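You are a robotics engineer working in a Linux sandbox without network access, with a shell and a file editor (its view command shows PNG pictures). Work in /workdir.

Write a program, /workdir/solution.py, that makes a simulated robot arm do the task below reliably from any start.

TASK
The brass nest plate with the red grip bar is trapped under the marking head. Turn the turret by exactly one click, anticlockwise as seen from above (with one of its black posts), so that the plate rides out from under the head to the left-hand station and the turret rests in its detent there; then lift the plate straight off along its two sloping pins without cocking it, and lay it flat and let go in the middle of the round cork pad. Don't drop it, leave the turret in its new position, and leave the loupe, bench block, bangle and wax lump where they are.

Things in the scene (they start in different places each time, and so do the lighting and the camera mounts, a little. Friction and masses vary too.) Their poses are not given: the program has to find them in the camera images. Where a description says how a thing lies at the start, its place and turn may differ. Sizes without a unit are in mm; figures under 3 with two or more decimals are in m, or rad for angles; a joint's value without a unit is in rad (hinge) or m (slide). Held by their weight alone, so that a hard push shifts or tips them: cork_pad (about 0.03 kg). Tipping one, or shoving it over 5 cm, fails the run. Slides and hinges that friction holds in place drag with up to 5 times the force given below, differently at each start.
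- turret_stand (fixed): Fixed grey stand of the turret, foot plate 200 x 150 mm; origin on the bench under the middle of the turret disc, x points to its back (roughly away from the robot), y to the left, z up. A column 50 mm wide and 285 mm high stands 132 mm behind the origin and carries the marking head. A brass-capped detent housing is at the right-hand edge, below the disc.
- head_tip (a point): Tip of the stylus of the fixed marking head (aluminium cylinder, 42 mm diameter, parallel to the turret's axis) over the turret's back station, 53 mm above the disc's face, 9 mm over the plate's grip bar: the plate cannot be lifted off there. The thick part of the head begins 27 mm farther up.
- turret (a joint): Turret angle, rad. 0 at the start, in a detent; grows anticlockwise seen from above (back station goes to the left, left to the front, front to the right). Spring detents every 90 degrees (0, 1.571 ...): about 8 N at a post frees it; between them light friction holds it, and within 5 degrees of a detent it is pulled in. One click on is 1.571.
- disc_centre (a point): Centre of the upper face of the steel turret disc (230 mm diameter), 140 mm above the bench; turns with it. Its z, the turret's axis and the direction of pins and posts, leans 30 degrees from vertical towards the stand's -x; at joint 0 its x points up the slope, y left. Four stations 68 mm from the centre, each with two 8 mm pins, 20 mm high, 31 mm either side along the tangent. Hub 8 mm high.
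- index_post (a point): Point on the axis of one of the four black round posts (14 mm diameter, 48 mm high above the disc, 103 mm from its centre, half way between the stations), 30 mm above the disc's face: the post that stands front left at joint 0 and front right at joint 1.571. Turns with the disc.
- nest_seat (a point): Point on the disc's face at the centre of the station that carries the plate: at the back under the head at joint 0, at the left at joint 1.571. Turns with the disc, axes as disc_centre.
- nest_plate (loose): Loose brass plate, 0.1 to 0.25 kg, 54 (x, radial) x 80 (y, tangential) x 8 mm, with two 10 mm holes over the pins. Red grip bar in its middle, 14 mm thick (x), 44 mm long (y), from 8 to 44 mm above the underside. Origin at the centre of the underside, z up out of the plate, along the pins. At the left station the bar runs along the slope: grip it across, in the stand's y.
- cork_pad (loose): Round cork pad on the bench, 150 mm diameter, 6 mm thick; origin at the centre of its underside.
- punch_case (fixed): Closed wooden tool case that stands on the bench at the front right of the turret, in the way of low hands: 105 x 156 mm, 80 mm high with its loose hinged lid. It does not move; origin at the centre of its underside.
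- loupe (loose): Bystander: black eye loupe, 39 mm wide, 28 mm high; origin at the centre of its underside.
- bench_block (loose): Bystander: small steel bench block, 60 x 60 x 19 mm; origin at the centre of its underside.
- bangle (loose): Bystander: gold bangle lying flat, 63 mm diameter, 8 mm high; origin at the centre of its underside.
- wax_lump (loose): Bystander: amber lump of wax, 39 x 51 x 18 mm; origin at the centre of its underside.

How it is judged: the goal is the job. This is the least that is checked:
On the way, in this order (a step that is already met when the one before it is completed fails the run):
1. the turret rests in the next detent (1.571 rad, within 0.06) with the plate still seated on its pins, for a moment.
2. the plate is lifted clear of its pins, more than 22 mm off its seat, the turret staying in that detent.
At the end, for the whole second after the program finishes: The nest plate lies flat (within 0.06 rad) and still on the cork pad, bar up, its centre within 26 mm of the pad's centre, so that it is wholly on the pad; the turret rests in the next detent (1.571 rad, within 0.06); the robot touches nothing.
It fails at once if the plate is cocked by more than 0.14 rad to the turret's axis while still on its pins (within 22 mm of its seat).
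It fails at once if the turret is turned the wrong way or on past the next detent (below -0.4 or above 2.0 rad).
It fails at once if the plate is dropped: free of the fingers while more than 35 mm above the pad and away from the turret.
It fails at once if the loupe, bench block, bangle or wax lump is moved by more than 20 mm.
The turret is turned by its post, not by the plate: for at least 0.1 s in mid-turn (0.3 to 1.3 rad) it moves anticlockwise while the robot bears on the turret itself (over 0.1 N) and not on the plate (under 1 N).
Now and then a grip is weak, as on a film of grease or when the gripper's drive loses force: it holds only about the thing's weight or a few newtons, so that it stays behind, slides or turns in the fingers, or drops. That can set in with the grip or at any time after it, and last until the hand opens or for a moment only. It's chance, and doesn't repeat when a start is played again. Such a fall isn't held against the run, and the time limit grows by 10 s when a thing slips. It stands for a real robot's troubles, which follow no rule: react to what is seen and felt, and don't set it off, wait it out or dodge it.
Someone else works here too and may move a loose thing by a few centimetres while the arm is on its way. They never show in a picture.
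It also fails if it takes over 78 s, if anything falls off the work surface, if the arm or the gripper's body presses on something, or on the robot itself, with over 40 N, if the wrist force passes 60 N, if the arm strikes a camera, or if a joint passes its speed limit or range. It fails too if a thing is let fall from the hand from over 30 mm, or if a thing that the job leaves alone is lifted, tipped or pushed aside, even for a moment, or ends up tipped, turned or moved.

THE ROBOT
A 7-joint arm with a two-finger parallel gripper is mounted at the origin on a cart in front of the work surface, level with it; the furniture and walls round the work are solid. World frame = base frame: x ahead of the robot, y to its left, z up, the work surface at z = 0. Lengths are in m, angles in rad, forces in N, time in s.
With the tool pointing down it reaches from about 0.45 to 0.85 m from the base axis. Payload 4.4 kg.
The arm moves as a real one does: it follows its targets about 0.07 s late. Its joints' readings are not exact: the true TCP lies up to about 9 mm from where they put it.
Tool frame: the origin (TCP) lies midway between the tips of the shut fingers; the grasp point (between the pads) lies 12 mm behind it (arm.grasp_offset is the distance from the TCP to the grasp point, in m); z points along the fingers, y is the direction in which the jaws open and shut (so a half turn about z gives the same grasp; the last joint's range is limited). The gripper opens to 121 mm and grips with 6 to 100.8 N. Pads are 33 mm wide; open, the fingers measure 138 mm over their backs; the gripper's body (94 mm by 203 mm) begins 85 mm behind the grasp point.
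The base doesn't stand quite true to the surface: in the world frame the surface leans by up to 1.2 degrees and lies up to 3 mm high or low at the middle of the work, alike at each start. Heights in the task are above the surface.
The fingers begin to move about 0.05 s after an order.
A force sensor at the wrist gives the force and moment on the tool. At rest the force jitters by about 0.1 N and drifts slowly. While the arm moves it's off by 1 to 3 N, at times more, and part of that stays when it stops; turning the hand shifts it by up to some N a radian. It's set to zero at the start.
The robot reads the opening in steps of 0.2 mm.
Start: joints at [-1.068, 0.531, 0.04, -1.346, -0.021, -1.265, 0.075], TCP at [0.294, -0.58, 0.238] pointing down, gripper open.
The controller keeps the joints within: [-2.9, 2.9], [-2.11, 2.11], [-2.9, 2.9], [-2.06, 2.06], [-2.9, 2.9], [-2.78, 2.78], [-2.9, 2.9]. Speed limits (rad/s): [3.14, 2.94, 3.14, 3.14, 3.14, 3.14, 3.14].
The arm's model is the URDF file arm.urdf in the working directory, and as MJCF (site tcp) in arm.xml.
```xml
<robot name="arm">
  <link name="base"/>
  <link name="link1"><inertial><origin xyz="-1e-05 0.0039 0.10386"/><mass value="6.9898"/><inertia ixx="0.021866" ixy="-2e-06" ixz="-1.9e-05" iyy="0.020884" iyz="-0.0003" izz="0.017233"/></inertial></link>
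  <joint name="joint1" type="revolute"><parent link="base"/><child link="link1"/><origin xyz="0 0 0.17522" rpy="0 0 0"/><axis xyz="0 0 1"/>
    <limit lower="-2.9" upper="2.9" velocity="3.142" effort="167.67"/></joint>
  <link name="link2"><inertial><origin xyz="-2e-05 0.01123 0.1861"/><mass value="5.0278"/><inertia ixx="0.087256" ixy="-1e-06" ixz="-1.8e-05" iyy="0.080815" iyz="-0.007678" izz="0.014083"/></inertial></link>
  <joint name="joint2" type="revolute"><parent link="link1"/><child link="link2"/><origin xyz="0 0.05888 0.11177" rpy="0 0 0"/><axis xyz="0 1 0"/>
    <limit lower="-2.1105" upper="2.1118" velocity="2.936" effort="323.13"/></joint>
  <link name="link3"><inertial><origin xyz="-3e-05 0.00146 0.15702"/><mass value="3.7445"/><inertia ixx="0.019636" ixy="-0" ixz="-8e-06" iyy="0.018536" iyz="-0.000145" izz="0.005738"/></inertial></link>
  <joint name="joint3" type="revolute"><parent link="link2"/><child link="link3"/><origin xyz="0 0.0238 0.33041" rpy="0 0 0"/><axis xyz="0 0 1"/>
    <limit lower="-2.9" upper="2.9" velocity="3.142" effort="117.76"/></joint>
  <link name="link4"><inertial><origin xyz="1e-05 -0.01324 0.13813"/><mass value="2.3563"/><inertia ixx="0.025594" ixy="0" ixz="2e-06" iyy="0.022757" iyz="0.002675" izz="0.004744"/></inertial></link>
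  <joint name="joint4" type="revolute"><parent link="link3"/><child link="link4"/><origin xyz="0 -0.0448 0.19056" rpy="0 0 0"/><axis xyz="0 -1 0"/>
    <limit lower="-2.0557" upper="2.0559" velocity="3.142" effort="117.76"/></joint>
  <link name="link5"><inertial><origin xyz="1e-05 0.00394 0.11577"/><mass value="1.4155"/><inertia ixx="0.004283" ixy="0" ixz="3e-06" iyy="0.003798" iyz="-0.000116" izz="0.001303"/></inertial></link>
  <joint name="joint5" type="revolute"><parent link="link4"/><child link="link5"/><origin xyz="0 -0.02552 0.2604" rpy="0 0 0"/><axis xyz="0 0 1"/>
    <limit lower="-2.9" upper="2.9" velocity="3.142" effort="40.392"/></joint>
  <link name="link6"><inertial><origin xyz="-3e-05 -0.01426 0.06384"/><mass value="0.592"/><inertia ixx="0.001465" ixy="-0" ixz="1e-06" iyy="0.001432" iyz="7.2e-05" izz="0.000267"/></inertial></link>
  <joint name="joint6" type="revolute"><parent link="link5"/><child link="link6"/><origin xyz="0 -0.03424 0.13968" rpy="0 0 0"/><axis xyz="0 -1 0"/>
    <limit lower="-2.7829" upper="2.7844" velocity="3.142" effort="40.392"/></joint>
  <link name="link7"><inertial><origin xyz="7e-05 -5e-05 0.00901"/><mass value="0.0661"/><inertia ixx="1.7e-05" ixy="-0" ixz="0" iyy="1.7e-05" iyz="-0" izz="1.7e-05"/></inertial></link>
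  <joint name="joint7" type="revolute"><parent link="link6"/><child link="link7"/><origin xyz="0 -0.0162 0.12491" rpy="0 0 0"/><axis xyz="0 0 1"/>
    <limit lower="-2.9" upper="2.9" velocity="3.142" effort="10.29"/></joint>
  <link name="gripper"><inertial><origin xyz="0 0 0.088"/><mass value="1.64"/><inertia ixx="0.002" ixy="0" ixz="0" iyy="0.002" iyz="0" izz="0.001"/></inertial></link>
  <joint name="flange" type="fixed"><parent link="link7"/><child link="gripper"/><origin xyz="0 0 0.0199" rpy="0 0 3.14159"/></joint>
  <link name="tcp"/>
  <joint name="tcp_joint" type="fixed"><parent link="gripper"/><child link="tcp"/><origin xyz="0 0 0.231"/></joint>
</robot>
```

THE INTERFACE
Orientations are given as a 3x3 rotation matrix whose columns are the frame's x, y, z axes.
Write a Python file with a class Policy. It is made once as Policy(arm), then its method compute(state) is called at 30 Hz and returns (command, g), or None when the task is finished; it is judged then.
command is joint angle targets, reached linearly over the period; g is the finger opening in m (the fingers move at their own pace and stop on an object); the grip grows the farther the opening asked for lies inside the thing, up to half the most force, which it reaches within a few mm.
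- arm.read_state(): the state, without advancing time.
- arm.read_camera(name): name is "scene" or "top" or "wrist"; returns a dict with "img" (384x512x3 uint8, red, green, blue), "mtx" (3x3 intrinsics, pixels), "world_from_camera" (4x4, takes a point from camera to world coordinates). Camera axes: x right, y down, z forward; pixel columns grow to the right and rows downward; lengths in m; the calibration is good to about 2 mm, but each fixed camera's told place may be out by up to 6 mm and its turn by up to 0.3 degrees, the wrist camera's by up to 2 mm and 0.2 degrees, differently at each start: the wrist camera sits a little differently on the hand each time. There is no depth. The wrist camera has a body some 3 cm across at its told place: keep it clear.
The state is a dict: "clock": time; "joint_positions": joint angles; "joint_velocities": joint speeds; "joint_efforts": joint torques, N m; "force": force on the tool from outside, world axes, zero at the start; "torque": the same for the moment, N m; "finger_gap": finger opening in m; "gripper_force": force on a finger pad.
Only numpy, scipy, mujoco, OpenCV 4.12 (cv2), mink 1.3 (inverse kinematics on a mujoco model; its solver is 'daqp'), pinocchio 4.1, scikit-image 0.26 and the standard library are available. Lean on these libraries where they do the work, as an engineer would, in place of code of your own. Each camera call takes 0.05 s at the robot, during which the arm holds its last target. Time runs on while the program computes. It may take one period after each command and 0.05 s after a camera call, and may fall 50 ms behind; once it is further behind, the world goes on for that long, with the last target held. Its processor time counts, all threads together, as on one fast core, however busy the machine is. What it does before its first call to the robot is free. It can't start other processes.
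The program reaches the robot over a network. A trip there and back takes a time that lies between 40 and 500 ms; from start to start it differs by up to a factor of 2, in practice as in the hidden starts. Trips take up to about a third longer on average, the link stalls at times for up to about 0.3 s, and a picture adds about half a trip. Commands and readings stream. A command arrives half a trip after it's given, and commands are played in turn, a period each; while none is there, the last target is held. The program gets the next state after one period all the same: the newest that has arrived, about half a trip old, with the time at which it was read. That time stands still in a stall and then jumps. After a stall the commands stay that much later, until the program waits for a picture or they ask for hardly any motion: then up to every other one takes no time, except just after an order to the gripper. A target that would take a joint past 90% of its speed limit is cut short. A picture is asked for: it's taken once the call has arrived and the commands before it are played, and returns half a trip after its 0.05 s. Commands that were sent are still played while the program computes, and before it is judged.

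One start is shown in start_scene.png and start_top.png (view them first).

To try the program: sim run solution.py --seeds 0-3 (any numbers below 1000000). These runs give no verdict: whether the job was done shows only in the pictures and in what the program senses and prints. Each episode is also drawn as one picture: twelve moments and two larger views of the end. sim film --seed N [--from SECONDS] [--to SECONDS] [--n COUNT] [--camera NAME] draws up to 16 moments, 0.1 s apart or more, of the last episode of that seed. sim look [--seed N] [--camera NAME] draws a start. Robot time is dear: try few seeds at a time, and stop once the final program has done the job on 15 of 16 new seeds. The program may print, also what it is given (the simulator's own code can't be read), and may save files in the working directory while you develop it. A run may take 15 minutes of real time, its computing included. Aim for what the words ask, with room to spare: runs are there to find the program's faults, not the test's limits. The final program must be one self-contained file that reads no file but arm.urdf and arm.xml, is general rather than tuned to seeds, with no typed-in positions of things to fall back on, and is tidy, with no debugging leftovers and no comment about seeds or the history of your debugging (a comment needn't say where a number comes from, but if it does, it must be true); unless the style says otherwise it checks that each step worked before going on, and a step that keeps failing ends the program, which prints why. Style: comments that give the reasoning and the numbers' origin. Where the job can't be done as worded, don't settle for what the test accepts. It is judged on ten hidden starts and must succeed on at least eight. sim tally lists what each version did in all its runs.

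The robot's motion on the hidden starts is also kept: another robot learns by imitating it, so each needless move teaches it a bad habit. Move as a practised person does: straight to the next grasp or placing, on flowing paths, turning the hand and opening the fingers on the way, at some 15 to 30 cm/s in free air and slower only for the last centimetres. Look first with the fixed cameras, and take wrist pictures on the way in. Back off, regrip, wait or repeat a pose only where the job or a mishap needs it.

```bash
cd /workdir; ls -la; cat arm.xml; sim --help; nproc
```

View /workdir/start_scene.png

View /workdir/start_top.png

```text
total 700
drwxr-xr-x  3 agent agent   4096 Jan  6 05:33 .
drwxr-xr-x 23 root  root    4096 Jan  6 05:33 ..
-rw-r--r--  1 agent agent   3484 Jan  1  1970 arm.urdf
-rw-r--r--  1 agent agent   2417 Jan  1  1970 arm.xml
drwxr-xr-x  2 agent agent   4096 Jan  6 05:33 pics
-rw-r--r--  1 agent agent 352474 Jan  1  1970 start_scene.png
-rw-r--r--  1 agent agent 339733 Jan  1  1970 start_top.png
<mujoco model="arm">
  <compiler angle="radian" eulerseq="XYZ"/>
  <worldbody>
    <body name="link1" pos="0 0 0.17522" euler="0 0 0">
      <joint name="joint1" axis="0 0 1" range="-2.9 2.9" armature="4.79"/>
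      <inertial pos="-1e-05 0.0039 0.10386" mass="6.9898" fullinertia="0.021866 0.020884 0.017233 -2e-06 -1.9e-05 -0.0003"/>
      <body name="link2" pos="0 0.05888 0.11177" euler="0 0 0">
        <joint name="joint2" axis="0 1 0" range="-2.1105 2.1118" armature="12.2"/>
        <inertial pos="-2e-05 0.01123 0.1861" mass="5.0278" fullinertia="0.087256 0.080815 0.014083 -1e-06 -1.8e-05 -0.007678"/>
        <body name="link3" pos="0 0.0238 0.33041" euler="0 0 0">
          <joint name="joint3" axis="0 0 1" range="-2.9 2.9" armature="2.65"/>
          <inertial pos="-3e-05 0.00146 0.15702" mass="3.7445" fullinertia="0.019636 0.018536 0.005738 -0 -8e-06 -0.000145"/>
          <body name="link4" pos="0 -0.0448 0.19056" euler="0 0 0">
            <joint name="joint4" axis="0 -1 0" range="-2.0557 2.0559" armature="1.63"/>
            <inertial pos="1e-05 -0.01324 0.13813" mass="2.3563" fullinertia="0.025594 0.022757 0.004744 0 2e-06 0.002675"/>
            <body name="link5" pos="0 -0.02552 0.2604" euler="0 0 0">
              <joint name="joint5" axis="0 0 1" range="-2.9 2.9" armature="0.284"/>
              <inertial pos="1e-05 0.00394 0.11577" mass="1.4155" fullinertia="0.004283 0.003798 0.001303 0 3e-06 -0.000116"/>
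              <body name="link6" pos="0 -0.03424 0.13968" euler="0 0 0">
                <joint name="joint6" axis="0 -1 0" range="-2.7829 2.7844" armature="0.27"/>
                <inertial pos="-3e-05 -0.01426 0.06384" mass="0.592" fullinertia="0.001465 0.001432 0.000267 -0 1e-06 7.2e-05"/>
                <body name="link7" pos="0 -0.0162 0.12491" euler="0 0 0">
                  <joint name="joint7" axis="0 0 1" range="-2.9 2.9" armature="0.0303"/>
                  <inertial pos="7e-05 -5e-05 0.00901" mass="0.0661" fullinertia="1.7e-05 1.7e-05 1.7e-05 -0 0 -0"/>
                  <body name="gripper" pos="0 0 0.0199" euler="0 0 3.14159">
                    <inertial pos="0 0 0.088" mass="1.64" diaginertia="0.002 0.002 0.001"/>
                    <site name="tcp" pos="0 0 0.231"/>
                  </body>
                </body>
              </body>
            </body>
          </body>
        </body>
      </body>
    </body>
  </worldbody>
</mujoco>usage: sim [-h] {run,look,film,tally} ...

positional arguments:
  {run,look,film,tally}

options:
  -h, --help            show this help message and exit
4
```

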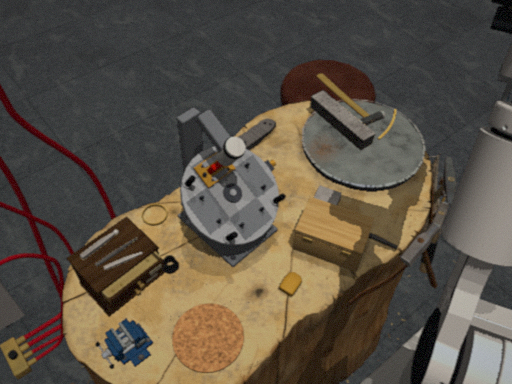

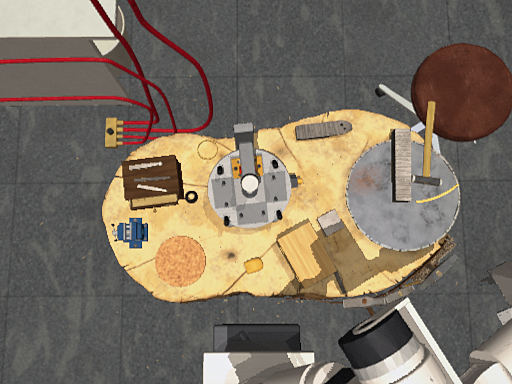

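```bash
cd /workdir; for c in run look film tally; do sim $c --help; done; sim tally; ls pics; python3 -c "import sys;print(sys.version)"; python3 -c "import matplotlib" 
```

```bash
cd /workdir; for s in 1 2 3; do sim look --seed $s; done; sim look --seed 1 --camera wrist; ls pics
```

```text
usage: sim run [-h] [--seeds SEEDS] [--film] program

positional arguments:
  program

options:
  -h, --help     show this help message and exit
  --seeds SEEDS
  --film
usage: sim look [-h] [--seed SEED] [--camera CAMERA]

options:
  -h, --help       show this help message and exit
  --seed SEED
  --camera CAMERA
usage: sim film [-h] [--seed SEED] [--from START] [--to STOP] [--n N]
                [--camera CAMERA]

options:
  -h, --help       show this help message and exit
  --seed SEED
  --from START
  --to STOP
  --n N
  --camera CAMERA
usage: sim tally [-h] [program]

positional arguments:
  program

options:
  -h, --help  show this help message and exit
no runs yet
3.13.15 (main, Aug  5 2026, 12:25:43) [GCC 15.3.0]
Traceback (most recent call last):
  File "<string>", line 1, in <module>
    import matplotlib
ModuleNotFoundError: No module named 'matplotlib'
```

```text
picture: /workdir/pics/look_1.png
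picture: /workdir/pics/look_2.png
picture: /workdir/pics/look_3.png
picture: /workdir/pics/look_4.png
look_1.png
look_2.png
look_3.png
look_4.png
```

View /workdir/pics/look_1.png

View /workdir/pics/look_2.png

View /workdir/pics/look_4.png

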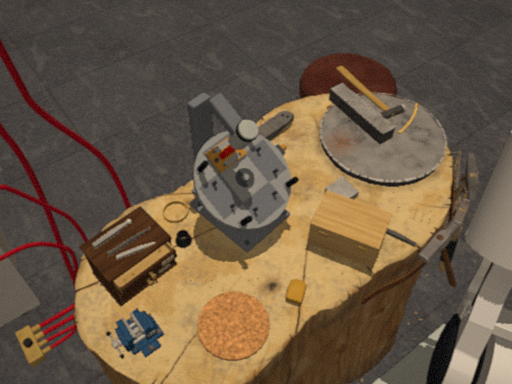

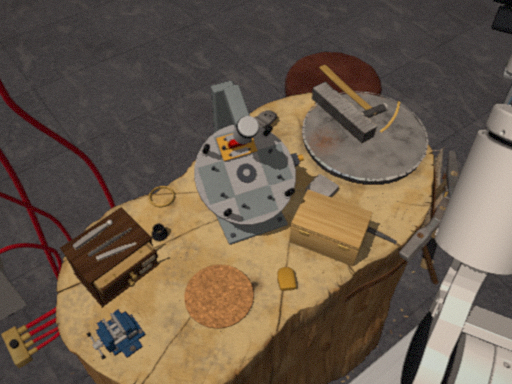

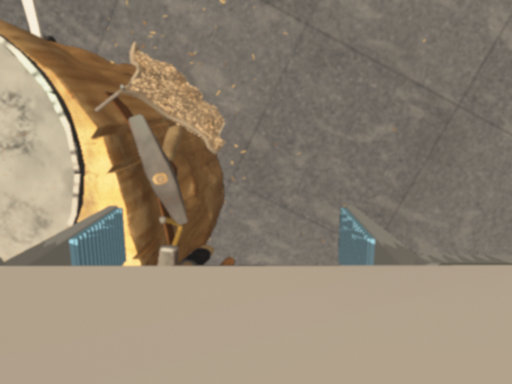

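```bash
cd /workdir; mkdir -p data; cat > probe.py <<'E'
import numpy as np, pickle, os, glob
class Policy:
    def __init__(s, arm): s.arm=arm
    def compute(s, st):
        d={n:s.arm.read_camera(n) for n in ("scene","top","wrist")}
        d["st"]=st; d["st2"]=s.arm.read_state()
        import time
        pickle.dump(d,open("data/start_%d.pkl"%time.time_ns(),"wb"))
        print(st["clock"],d["st2"]["clock"], [a for a in dir(s.arm) if a[0]!='_'])
        return None
E
sim run probe.py --seeds 0-7; ls data
python3 - <<'E'
import pickle,glob,numpy as np
np.set_printoptions(precision=4,suppress=True)
for f in sorted(glob.glob('/workdir/data/*.pkl'))[:2]:
    d=pickle.load(open(f,'rb'))
    for n in ("scene","top","wrist"): print(n,d[n]['mtx'],d[n]['world_from_camera'],sep='\n')
    print(d['st'])
E
```

```text
seed 0: ran (1.79 s)
  peaks (forces smoothed over 0.04 s; joint_speed as a share of its limit): {'wrist_N': 0.02, 'joint_speed': 0.0}
  printed:
    0.0 0.4583 ['Unreachable', 'grasp_offset', 'read_camera', 'read_state']
seed 1: ran (1.96 s)
  peaks (forces smoothed over 0.04 s; joint_speed as a share of its limit): {'wrist_N': 0.02, 'joint_speed': 0.0}
  printed:
    0.0 0.6 ['Unreachable', 'grasp_offset', 'read_camera', 'read_state']
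seed 2: ran (1.84 s)
  peaks (forces smoothed over 0.04 s; joint_speed as a share of its limit): {'wrist_N': 0.02, 'joint_speed': 0.0}
  printed:
    0.0 0.5 ['Unreachable', 'grasp_offset', 'read_camera', 'read_state']
seed 3: ran (1.97 s)
  peaks (forces smoothed over 0.04 s; joint_speed as a share of its limit): {'wrist_N': 0.02, 'joint_speed': 0.0}
  printed:
    0.0 0.6083 ['Unreachable', 'grasp_offset', 'read_camera', 'read_state']
seed 4: ran (1.92 s)
  peaks (forces smoothed over 0.04 s; joint_speed as a share of its limit): {'wrist_N': 0.02, 'joint_speed': 0.0}
  printed:
    0.0 0.575 ['Unreachable', 'grasp_offset', 'read_camera', 'read_state']
seed 5: ran (2.06 s)
  peaks (forces smoothed over 0.04 s; joint_speed as a share of its limit): {'wrist_N': 0.02, 'joint_speed': 0.0}
  printed:
    0.0 0.7083 ['Unreachable', 'grasp_offset', 'read_camera', 'read_state']
seed 6: ran (1.78 s)
  peaks (forces smoothed over 0.04 s; joint_speed as a share of its limit): {'wrist_N': 0.02, 'joint_speed': 0.0}
  printed:
    0.0 0.4417 ['Unreachable', 'grasp_offset', 'read_camera', 'read_state']
seed 7: ran (1.8 s)
  peaks (forces smoothed over 0.04 s; joint_speed as a share of its limit): {'wrist_N': 0.02, 'joint_speed': 0.0}
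  printed:
    0.0 0.4667 ['Unreachable', 'grasp_offset', 'read_camera', 'read_state']
8 run
start_1799213678618416223.pkl
start_1799213678698488540.pkl
start_1799213678844752805.pkl
start_1799213679351578718.pkl
start_1799213684190224848.pkl
start_1799213684211847874.pkl
start_1799213684408688865.pkl
start_1799213685030669180.pkl
scene
[[504.1043   0.     249.8216]
 [  0.     504.1043 189.5624]
 [  0.       0.       1.    ]]
[[-0.5874 -0.6361  0.5004  0.0416]
 [-0.8093  0.4659 -0.3578  0.4167]
 [-0.0055 -0.6151 -0.7884  0.9984]
 [ 0.      0.      0.      1.    ]]
top
[[494.4125   0.     249.669 ]
 [  0.     494.4125 200.1293]
 [  0.       0.       1.    ]]
[[-0.0192 -0.993   0.1165  0.3887]
 [-0.9998  0.0192 -0.0013  0.0125]
 [-0.001  -0.1165 -0.9932  1.4463]
 [ 0.      0.      0.      1.    ]]
wrist
[[387.53     0.     258.9175]
 [  0.     387.53   192.73  ]
 [  0.       0.       1.    ]]
[[-0.8921 -0.4427 -0.0902  0.3108]
 [-0.4518  0.8738  0.1799 -0.6452]
 [-0.0008  0.2013 -0.9795  0.449 ]
 [ 0.      0.      0.      1.    ]]
{'clock': 0.0, 'joint_positions': array([-1.0677,  0.5312,  0.0404, -1.3458, -0.0213, -1.265 ,  0.0754]), 'joint_velocities': array([-0.0012, -0.0004,  0.0014,  0.0012,  0.0005,  0.0002,  0.0006]), 'joint_efforts': array([  0.0527, -49.8528,  -2.1198,  18.1732,  -1.0261,  -0.0305,
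         0.0199]), 'force': array([0., 0., 0.]), 'torque': array([ 0.0044, -0.01  ,  0.003 ]), 'gripper_force': 0.0, 'finger_gap': 0.121}
scene
[[504.1043   0.     249.8216]
 [  0.     504.1043 189.5624]
 [  0.       0.       1.    ]]
[[-0.5988 -0.6336  0.4898  0.0208]
 [-0.8009  0.4748 -0.3649  0.3979]
 [-0.0014 -0.6108 -0.7918  1.0043]
 [ 0.      0.      0.      1.    ]]
top
[[494.4125   0.     249.669 ]
 [  0.     494.4125 200.1293]
 [  0.       0.       1.    ]]
[[-0.0292 -0.9902  0.1369  0.3752]
 [-0.9995  0.0306  0.0081  0.0048]
 [-0.0122 -0.1366 -0.9906  1.4752]
 [ 0.      0.      0.      1.    ]]
wrist
[[387.53     0.     258.9175]
 [  0.     387.53   192.73  ]
 [  0.       0.       1.    ]]
[[-0.8921 -0.4427 -0.0902  0.3108]
 [-0.4518  0.8738  0.1799 -0.6452]
 [-0.0008  0.2013 -0.9795  0.449 ]
 [ 0.      0.      0.      1.    ]]
{'clock': 0.0, 'joint_positions': array([-1.0677,  0.5312,  0.0404, -1.3458, -0.0213, -1.265 ,  0.0754]), 'joint_velocities': array([ 0.0008,  0.0002,  0.0008, -0.0009,  0.0004, -0.0005,  0.0002]), 'joint_efforts': array([  0.0494, -49.8729,  -2.1526,  18.1469,  -1.0396,  -0.0374,
        -0.0035]), 'force': array([0., 0., 0.]), 'torque': array([ 0.0011,  0.0057, -0.0031]), 'gripper_force': 0.0, 'finger_gap': 0.121}
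```

```bash
cd /workdir; python3 - <<'E'
import pickle,glob,numpy as np,cv2,mujoco
np.set_printoptions(precision=4,suppress=True)
fs=sorted(glob.glob('/workdir/data/*.pkl'))
m=mujoco.MjModel.from_xml_path('arm.xml');dd=mujoco.MjData(m)
def proj(c,p):
    q=np.linalg.inv(c['world_from_camera'])@np.r_[p,1];u=c['mtx']@q[:3];return u[:2]/u[2]
for n in ('top','scene'):
  T=[]
  for f in fs:
    d=pickle.load(open(f,'rb'));c=d[n]
    u=proj(c,[.66,0.02,.14]).astype(int);r=70 if n=='top' else 90
    T.append(cv2.resize(c['img'][u[1]-r:u[1]+r,u[0]-r:u[0]+r,::-1],(480,480),interpolation=cv2.INTER_CUBIC))
  cv2.imwrite(f'v_{n}.png',np.vstack([np.hstack(T[:4]),np.hstack(T[4:])]))
for f in fs:
    d=pickle.load(open(f,'rb'))
    dd.qpos[:]=d['st']['joint_positions'];mujoco.mj_kinematics(m,dd)
    T=np.eye(4);T[:3,:3]=dd.site_xmat[0].reshape(3,3);T[:3,3]=dd.site_xpos[0]
    X=np.linalg.inv(T)@d['wrist']['world_from_camera']
print(T,X,sep='\n')
E
```

View /workdir/v_top.png

View /workdir/v_scene.png

```text
[[ 0.4519 -0.8921  0.0001  0.2938]
 [-0.8921 -0.4519  0.0001 -0.5798]
 [-0.0001 -0.0002 -1.      0.2385]
 [ 0.      0.      0.      1.    ]]
[[-0.0001 -0.9795 -0.2012  0.066 ]
 [ 1.      0.     -0.0007  0.0143]
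 [ 0.0006 -0.2012  0.9795 -0.2106]
 [ 0.      0.      0.      1.    ]]
```

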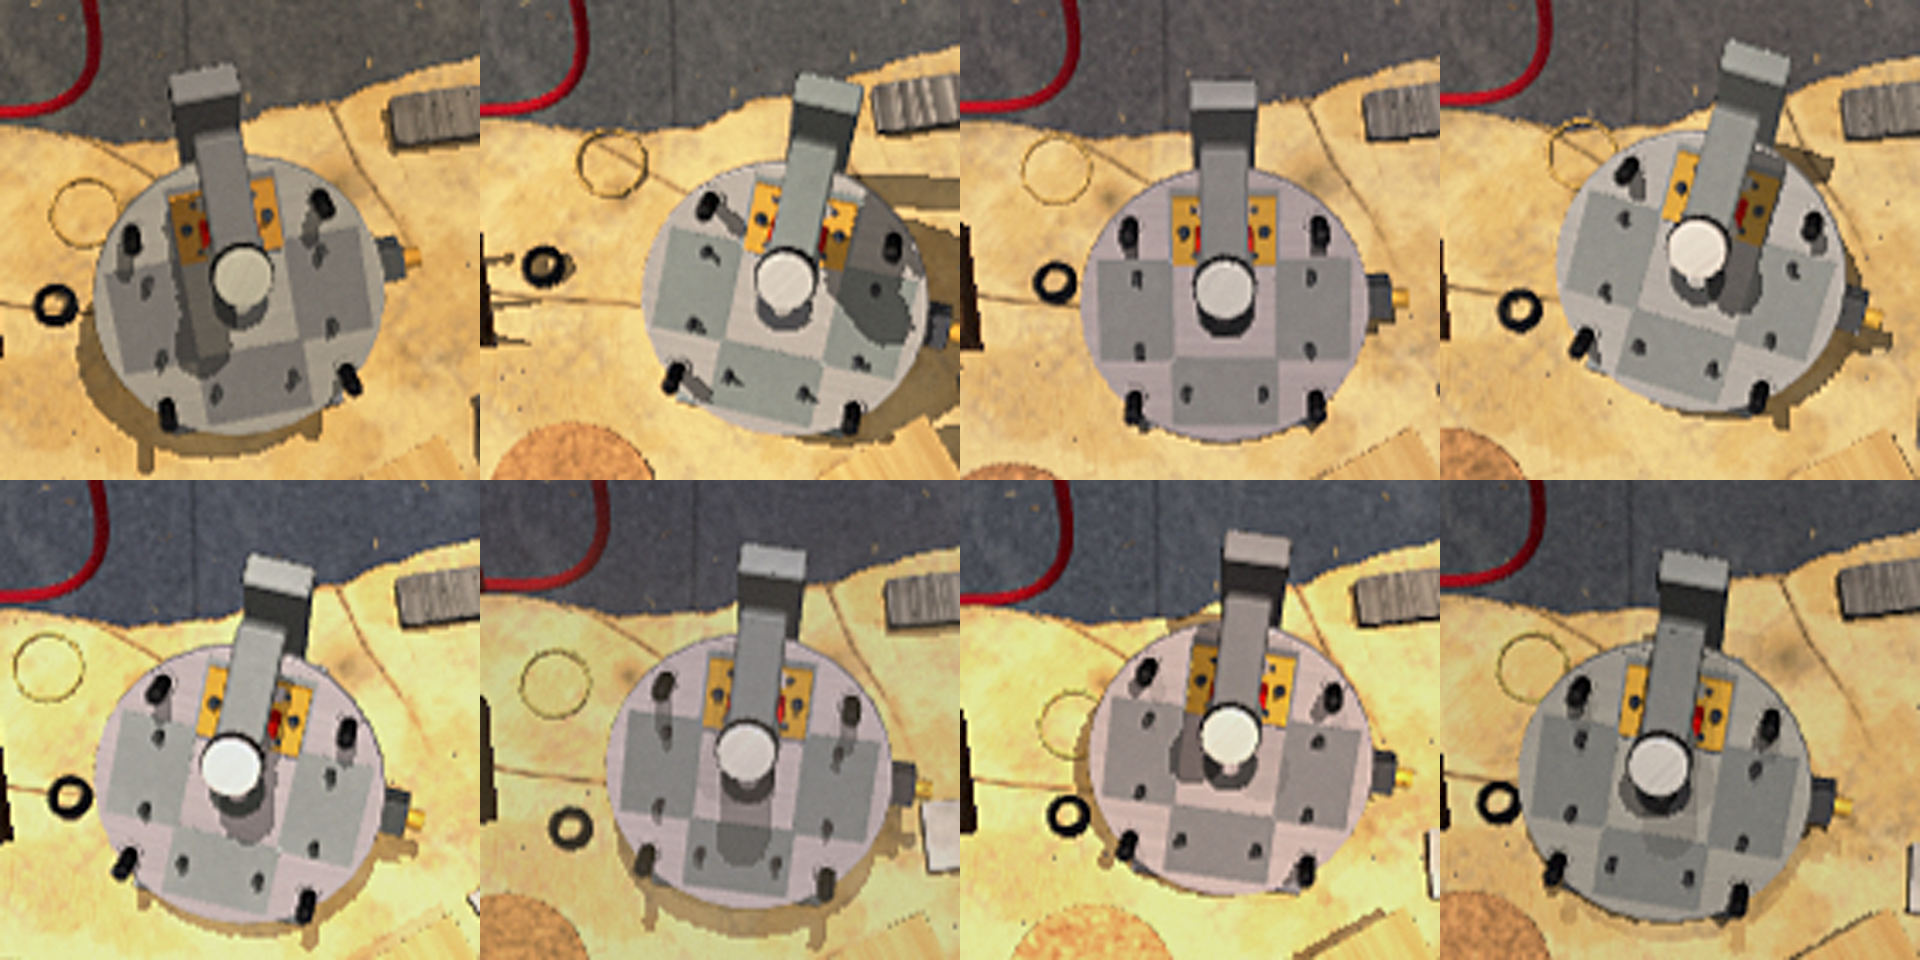

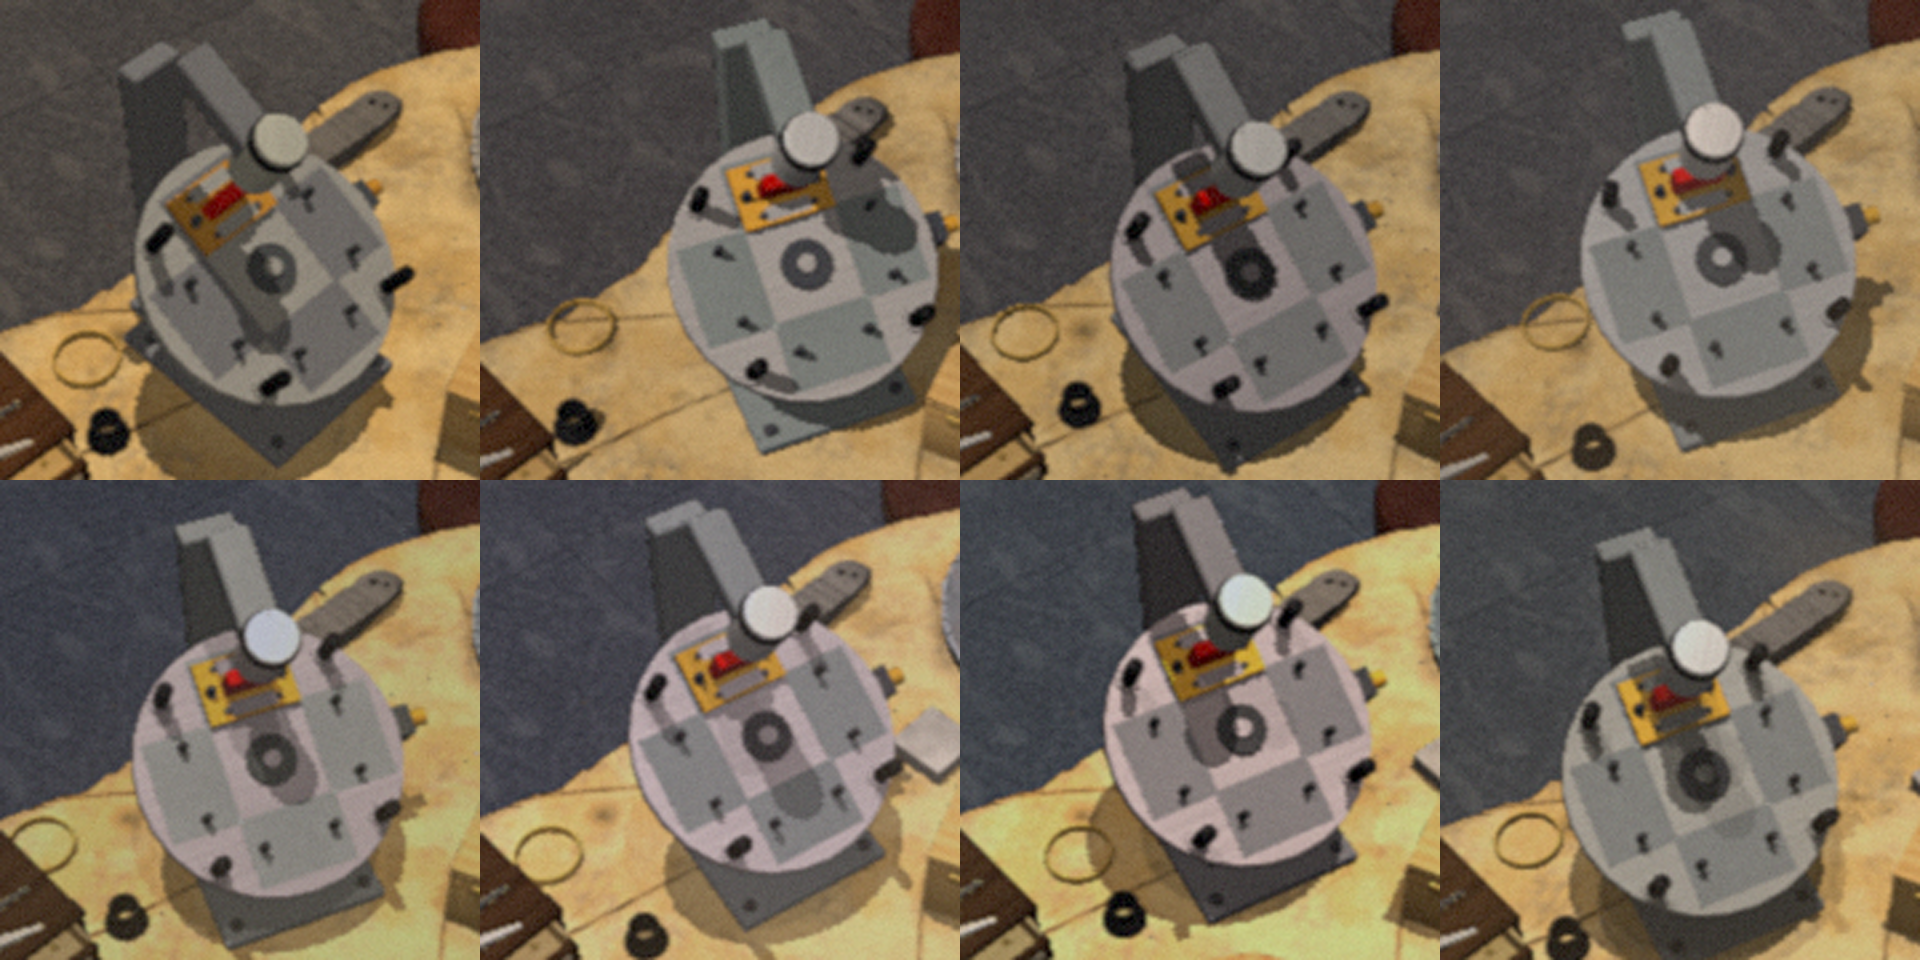

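```bash
cd /workdir; cat > dev.py <<'E'
import pickle,glob,numpy as np,cv2,time
from scipy.spatial.transform import Rotation as Ro
from scipy.optimize import least_squares
from scipy import ndimage as ndi
np.set_printoptions(precision=4,suppress=True,linewidth=150)
def proj(c,P):
    T=c['world_from_camera'];q=(np.asarray(P)-T[:3,3])@T[:3,:3];u=q@c['mtx'].T;return u[...,:2]/u[...,2:]
def back(c,uv,z):
    T=c['world_from_camera'];uv=np.atleast_2d(uv);r=np.c_[uv,np.ones(len(uv))]@np.linalg.inv(c['mtx']).T@T[:3,:3].T
    return T[:3,3]+r*((z-T[2,3])/r[:,2])[:,None]
def discT(x,y,yaw,z=0):
    T=np.eye(4);T[:3,:3]=Ro.from_euler('ZY',[yaw,-np.pi/6]).as_matrix();T[:3,3]=x,y,.14+z;return T
def ap(T,P): return np.asarray(P)@T[:3,:3].T+T[:3,3]
A=np.radians([45,135,225,315]);POST=np.c_[.103*np.cos(A),.103*np.sin(A),np.full(4,.024)]
def blobs(c):
    v=c['img'].max(2);cl=cv2.morphologyEx(v,cv2.MORPH_CLOSE,np.ones((11,11),np.uint8))
    m=(v<0.45*cl)&(v<90)
    n,l,s,ce=cv2.connectedComponentsWithStats(m.astype(np.uint8))
    return ce[1:][(s[1:,4]>=12)&(s[1:,4]<200)]
def coarse(d):
    c=d['top'];b=blobs(c);zs=ap(discT(0,0,0),POST)[:,2]
    W=[back(c,b,z) for z in zs];best=None
    L=ap(discT(0,0,0),POST)
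    for i in range(len(b)):
      for j in range(len(b)):
        v=W[1][i]-W[2][j]
        if abs(np.linalg.norm(v)-.1457)>.015: continue
        yaw=np.arctan2(-v[0],v[1]);o=W[1][i]-ap(discT(0,0,yaw),POST)[1]
        u=proj(c,ap(discT(o[0],o[1],yaw),POST));D=np.linalg.norm(u[:,None]-b,axis=2)
        s=D.min(1).sum()
        if best is None or s<best[0]:best=(s,[o[0],o[1],yaw],b[D.argmin(1)])
    r=least_squares(lambda p:(proj(c,ap(discT(*p),POST))-best[2]).ravel(),best[1])
    return r.x,r.fun
if __name__=='__main__':
  TT=[]
  for f in sorted(glob.glob('data/start*.pkl')):
    d=pickle.load(open(f,'rb'));p,e=coarse(d);print(p,np.abs(e).max())
    T=discT(*p)
    # head cap centre by triangulation
    rays=[]
    for n in('top','scene'):
        c=d[n];u=proj(c,ap(T,[.068,0,.165]));v=cv2.GaussianBlur(c['img'].min(2),(0,0),1)
        u0=u.astype(int);w=v[u0[1]-10:u0[1]+11,u0[0]-10:u0[0]+11];k=np.unravel_index(cv2.blur(w,(7,7)).argmax(),w.shape);s=(u0[1]-10+k[0],u0[0]-10+k[1])
        l,_=ndi.label(v>0.8*v[s]);mk=l==l[s];cy,cx=ndi.center_of_mass(mk)
        hs=np.linspace(.1,.22,121);D=np.linalg.norm(proj(c,ap(T,np.c_[hs*0+.068,hs*0,hs]))-[cx,cy],axis=1)
        print('   ',n,hs[D.argmin()],D.min(),mk.sum())
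    row=[]
    for n in('top','scene'):
        c=d[n];u=proj(c,T[:3,3]).astype(int);r=80;S=4
        im=cv2.resize(c['img'][u[1]-r:u[1]+r,u[0]-r:u[0]+r,::-1],None,fx=S,fy=S,interpolation=cv2.INTER_CUBIC)
        a=np.linspace(0,2*np.pi,40)
        def circ(x,y,z,R):
            q=(proj(c,ap(T,np.c_[x+R*np.cos(a),y+R*np.sin(a),a*0+z]))-(u-r)+.5)*S-.5
            cv2.polylines(im,[q.astype(np.int32)],True,(0,255,0),1)
        circ(0,0,0,.115);circ(.068,0,.165,.021);circ(.068,0,.08,.021)
        for P in POST: circ(P[0],P[1],.048,.007)
        row.append(im)
    TT.append(np.vstack(row))
  cv2.imwrite('v.png',np.hstack(TT[:3]))
E
python3 dev.py
```

View /workdir/v.png

```text
[0.6138 0.0224 0.1766] 0.34318320018846293
    top 0.18 3.543613015166219 393
    scene 0.156 2.608164140313997 270
[ 0.6071 -0.0277 -0.2653] 0.7214291974400453
    top 0.138 0.09337653178235084 191
    scene 0.129 1.5786479193119174 293
[ 0.6033  0.0033 -0.007 ] 0.5193371134827771
    top 0.131 0.1582535786321707 181
    scene 0.139 4.155869848983682 276
[ 0.6312  0.0083 -0.3118] 0.5233737423475304
    top 0.136 0.3860378545661168 197
    scene 0.14800000000000002 2.9142142994166833 293
[ 0.6068  0.0256 -0.2687] 0.1963891804747675
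    top 0.139 0.2796276714329189 202
    scene 0.16 3.0617015685998634 295
[ 0.6162 -0.0014 -0.1128] 0.2581992079962845
    top 0.138 0.14762270070390476 189
    scene 0.14600000000000002 4.219787178784446 266
[ 0.6253 -0.0012 -0.1601] 0.22187619896743627
    top 0.138 0.505552118662539 187
    scene 0.15200000000000002 3.718770287804346 262
[ 0.6072  0.0375 -0.1918] 0.758320972834241
    top 0.133 0.34184874036022456 193
    scene 0.14600000000000002 0.9300125283258978 281
```

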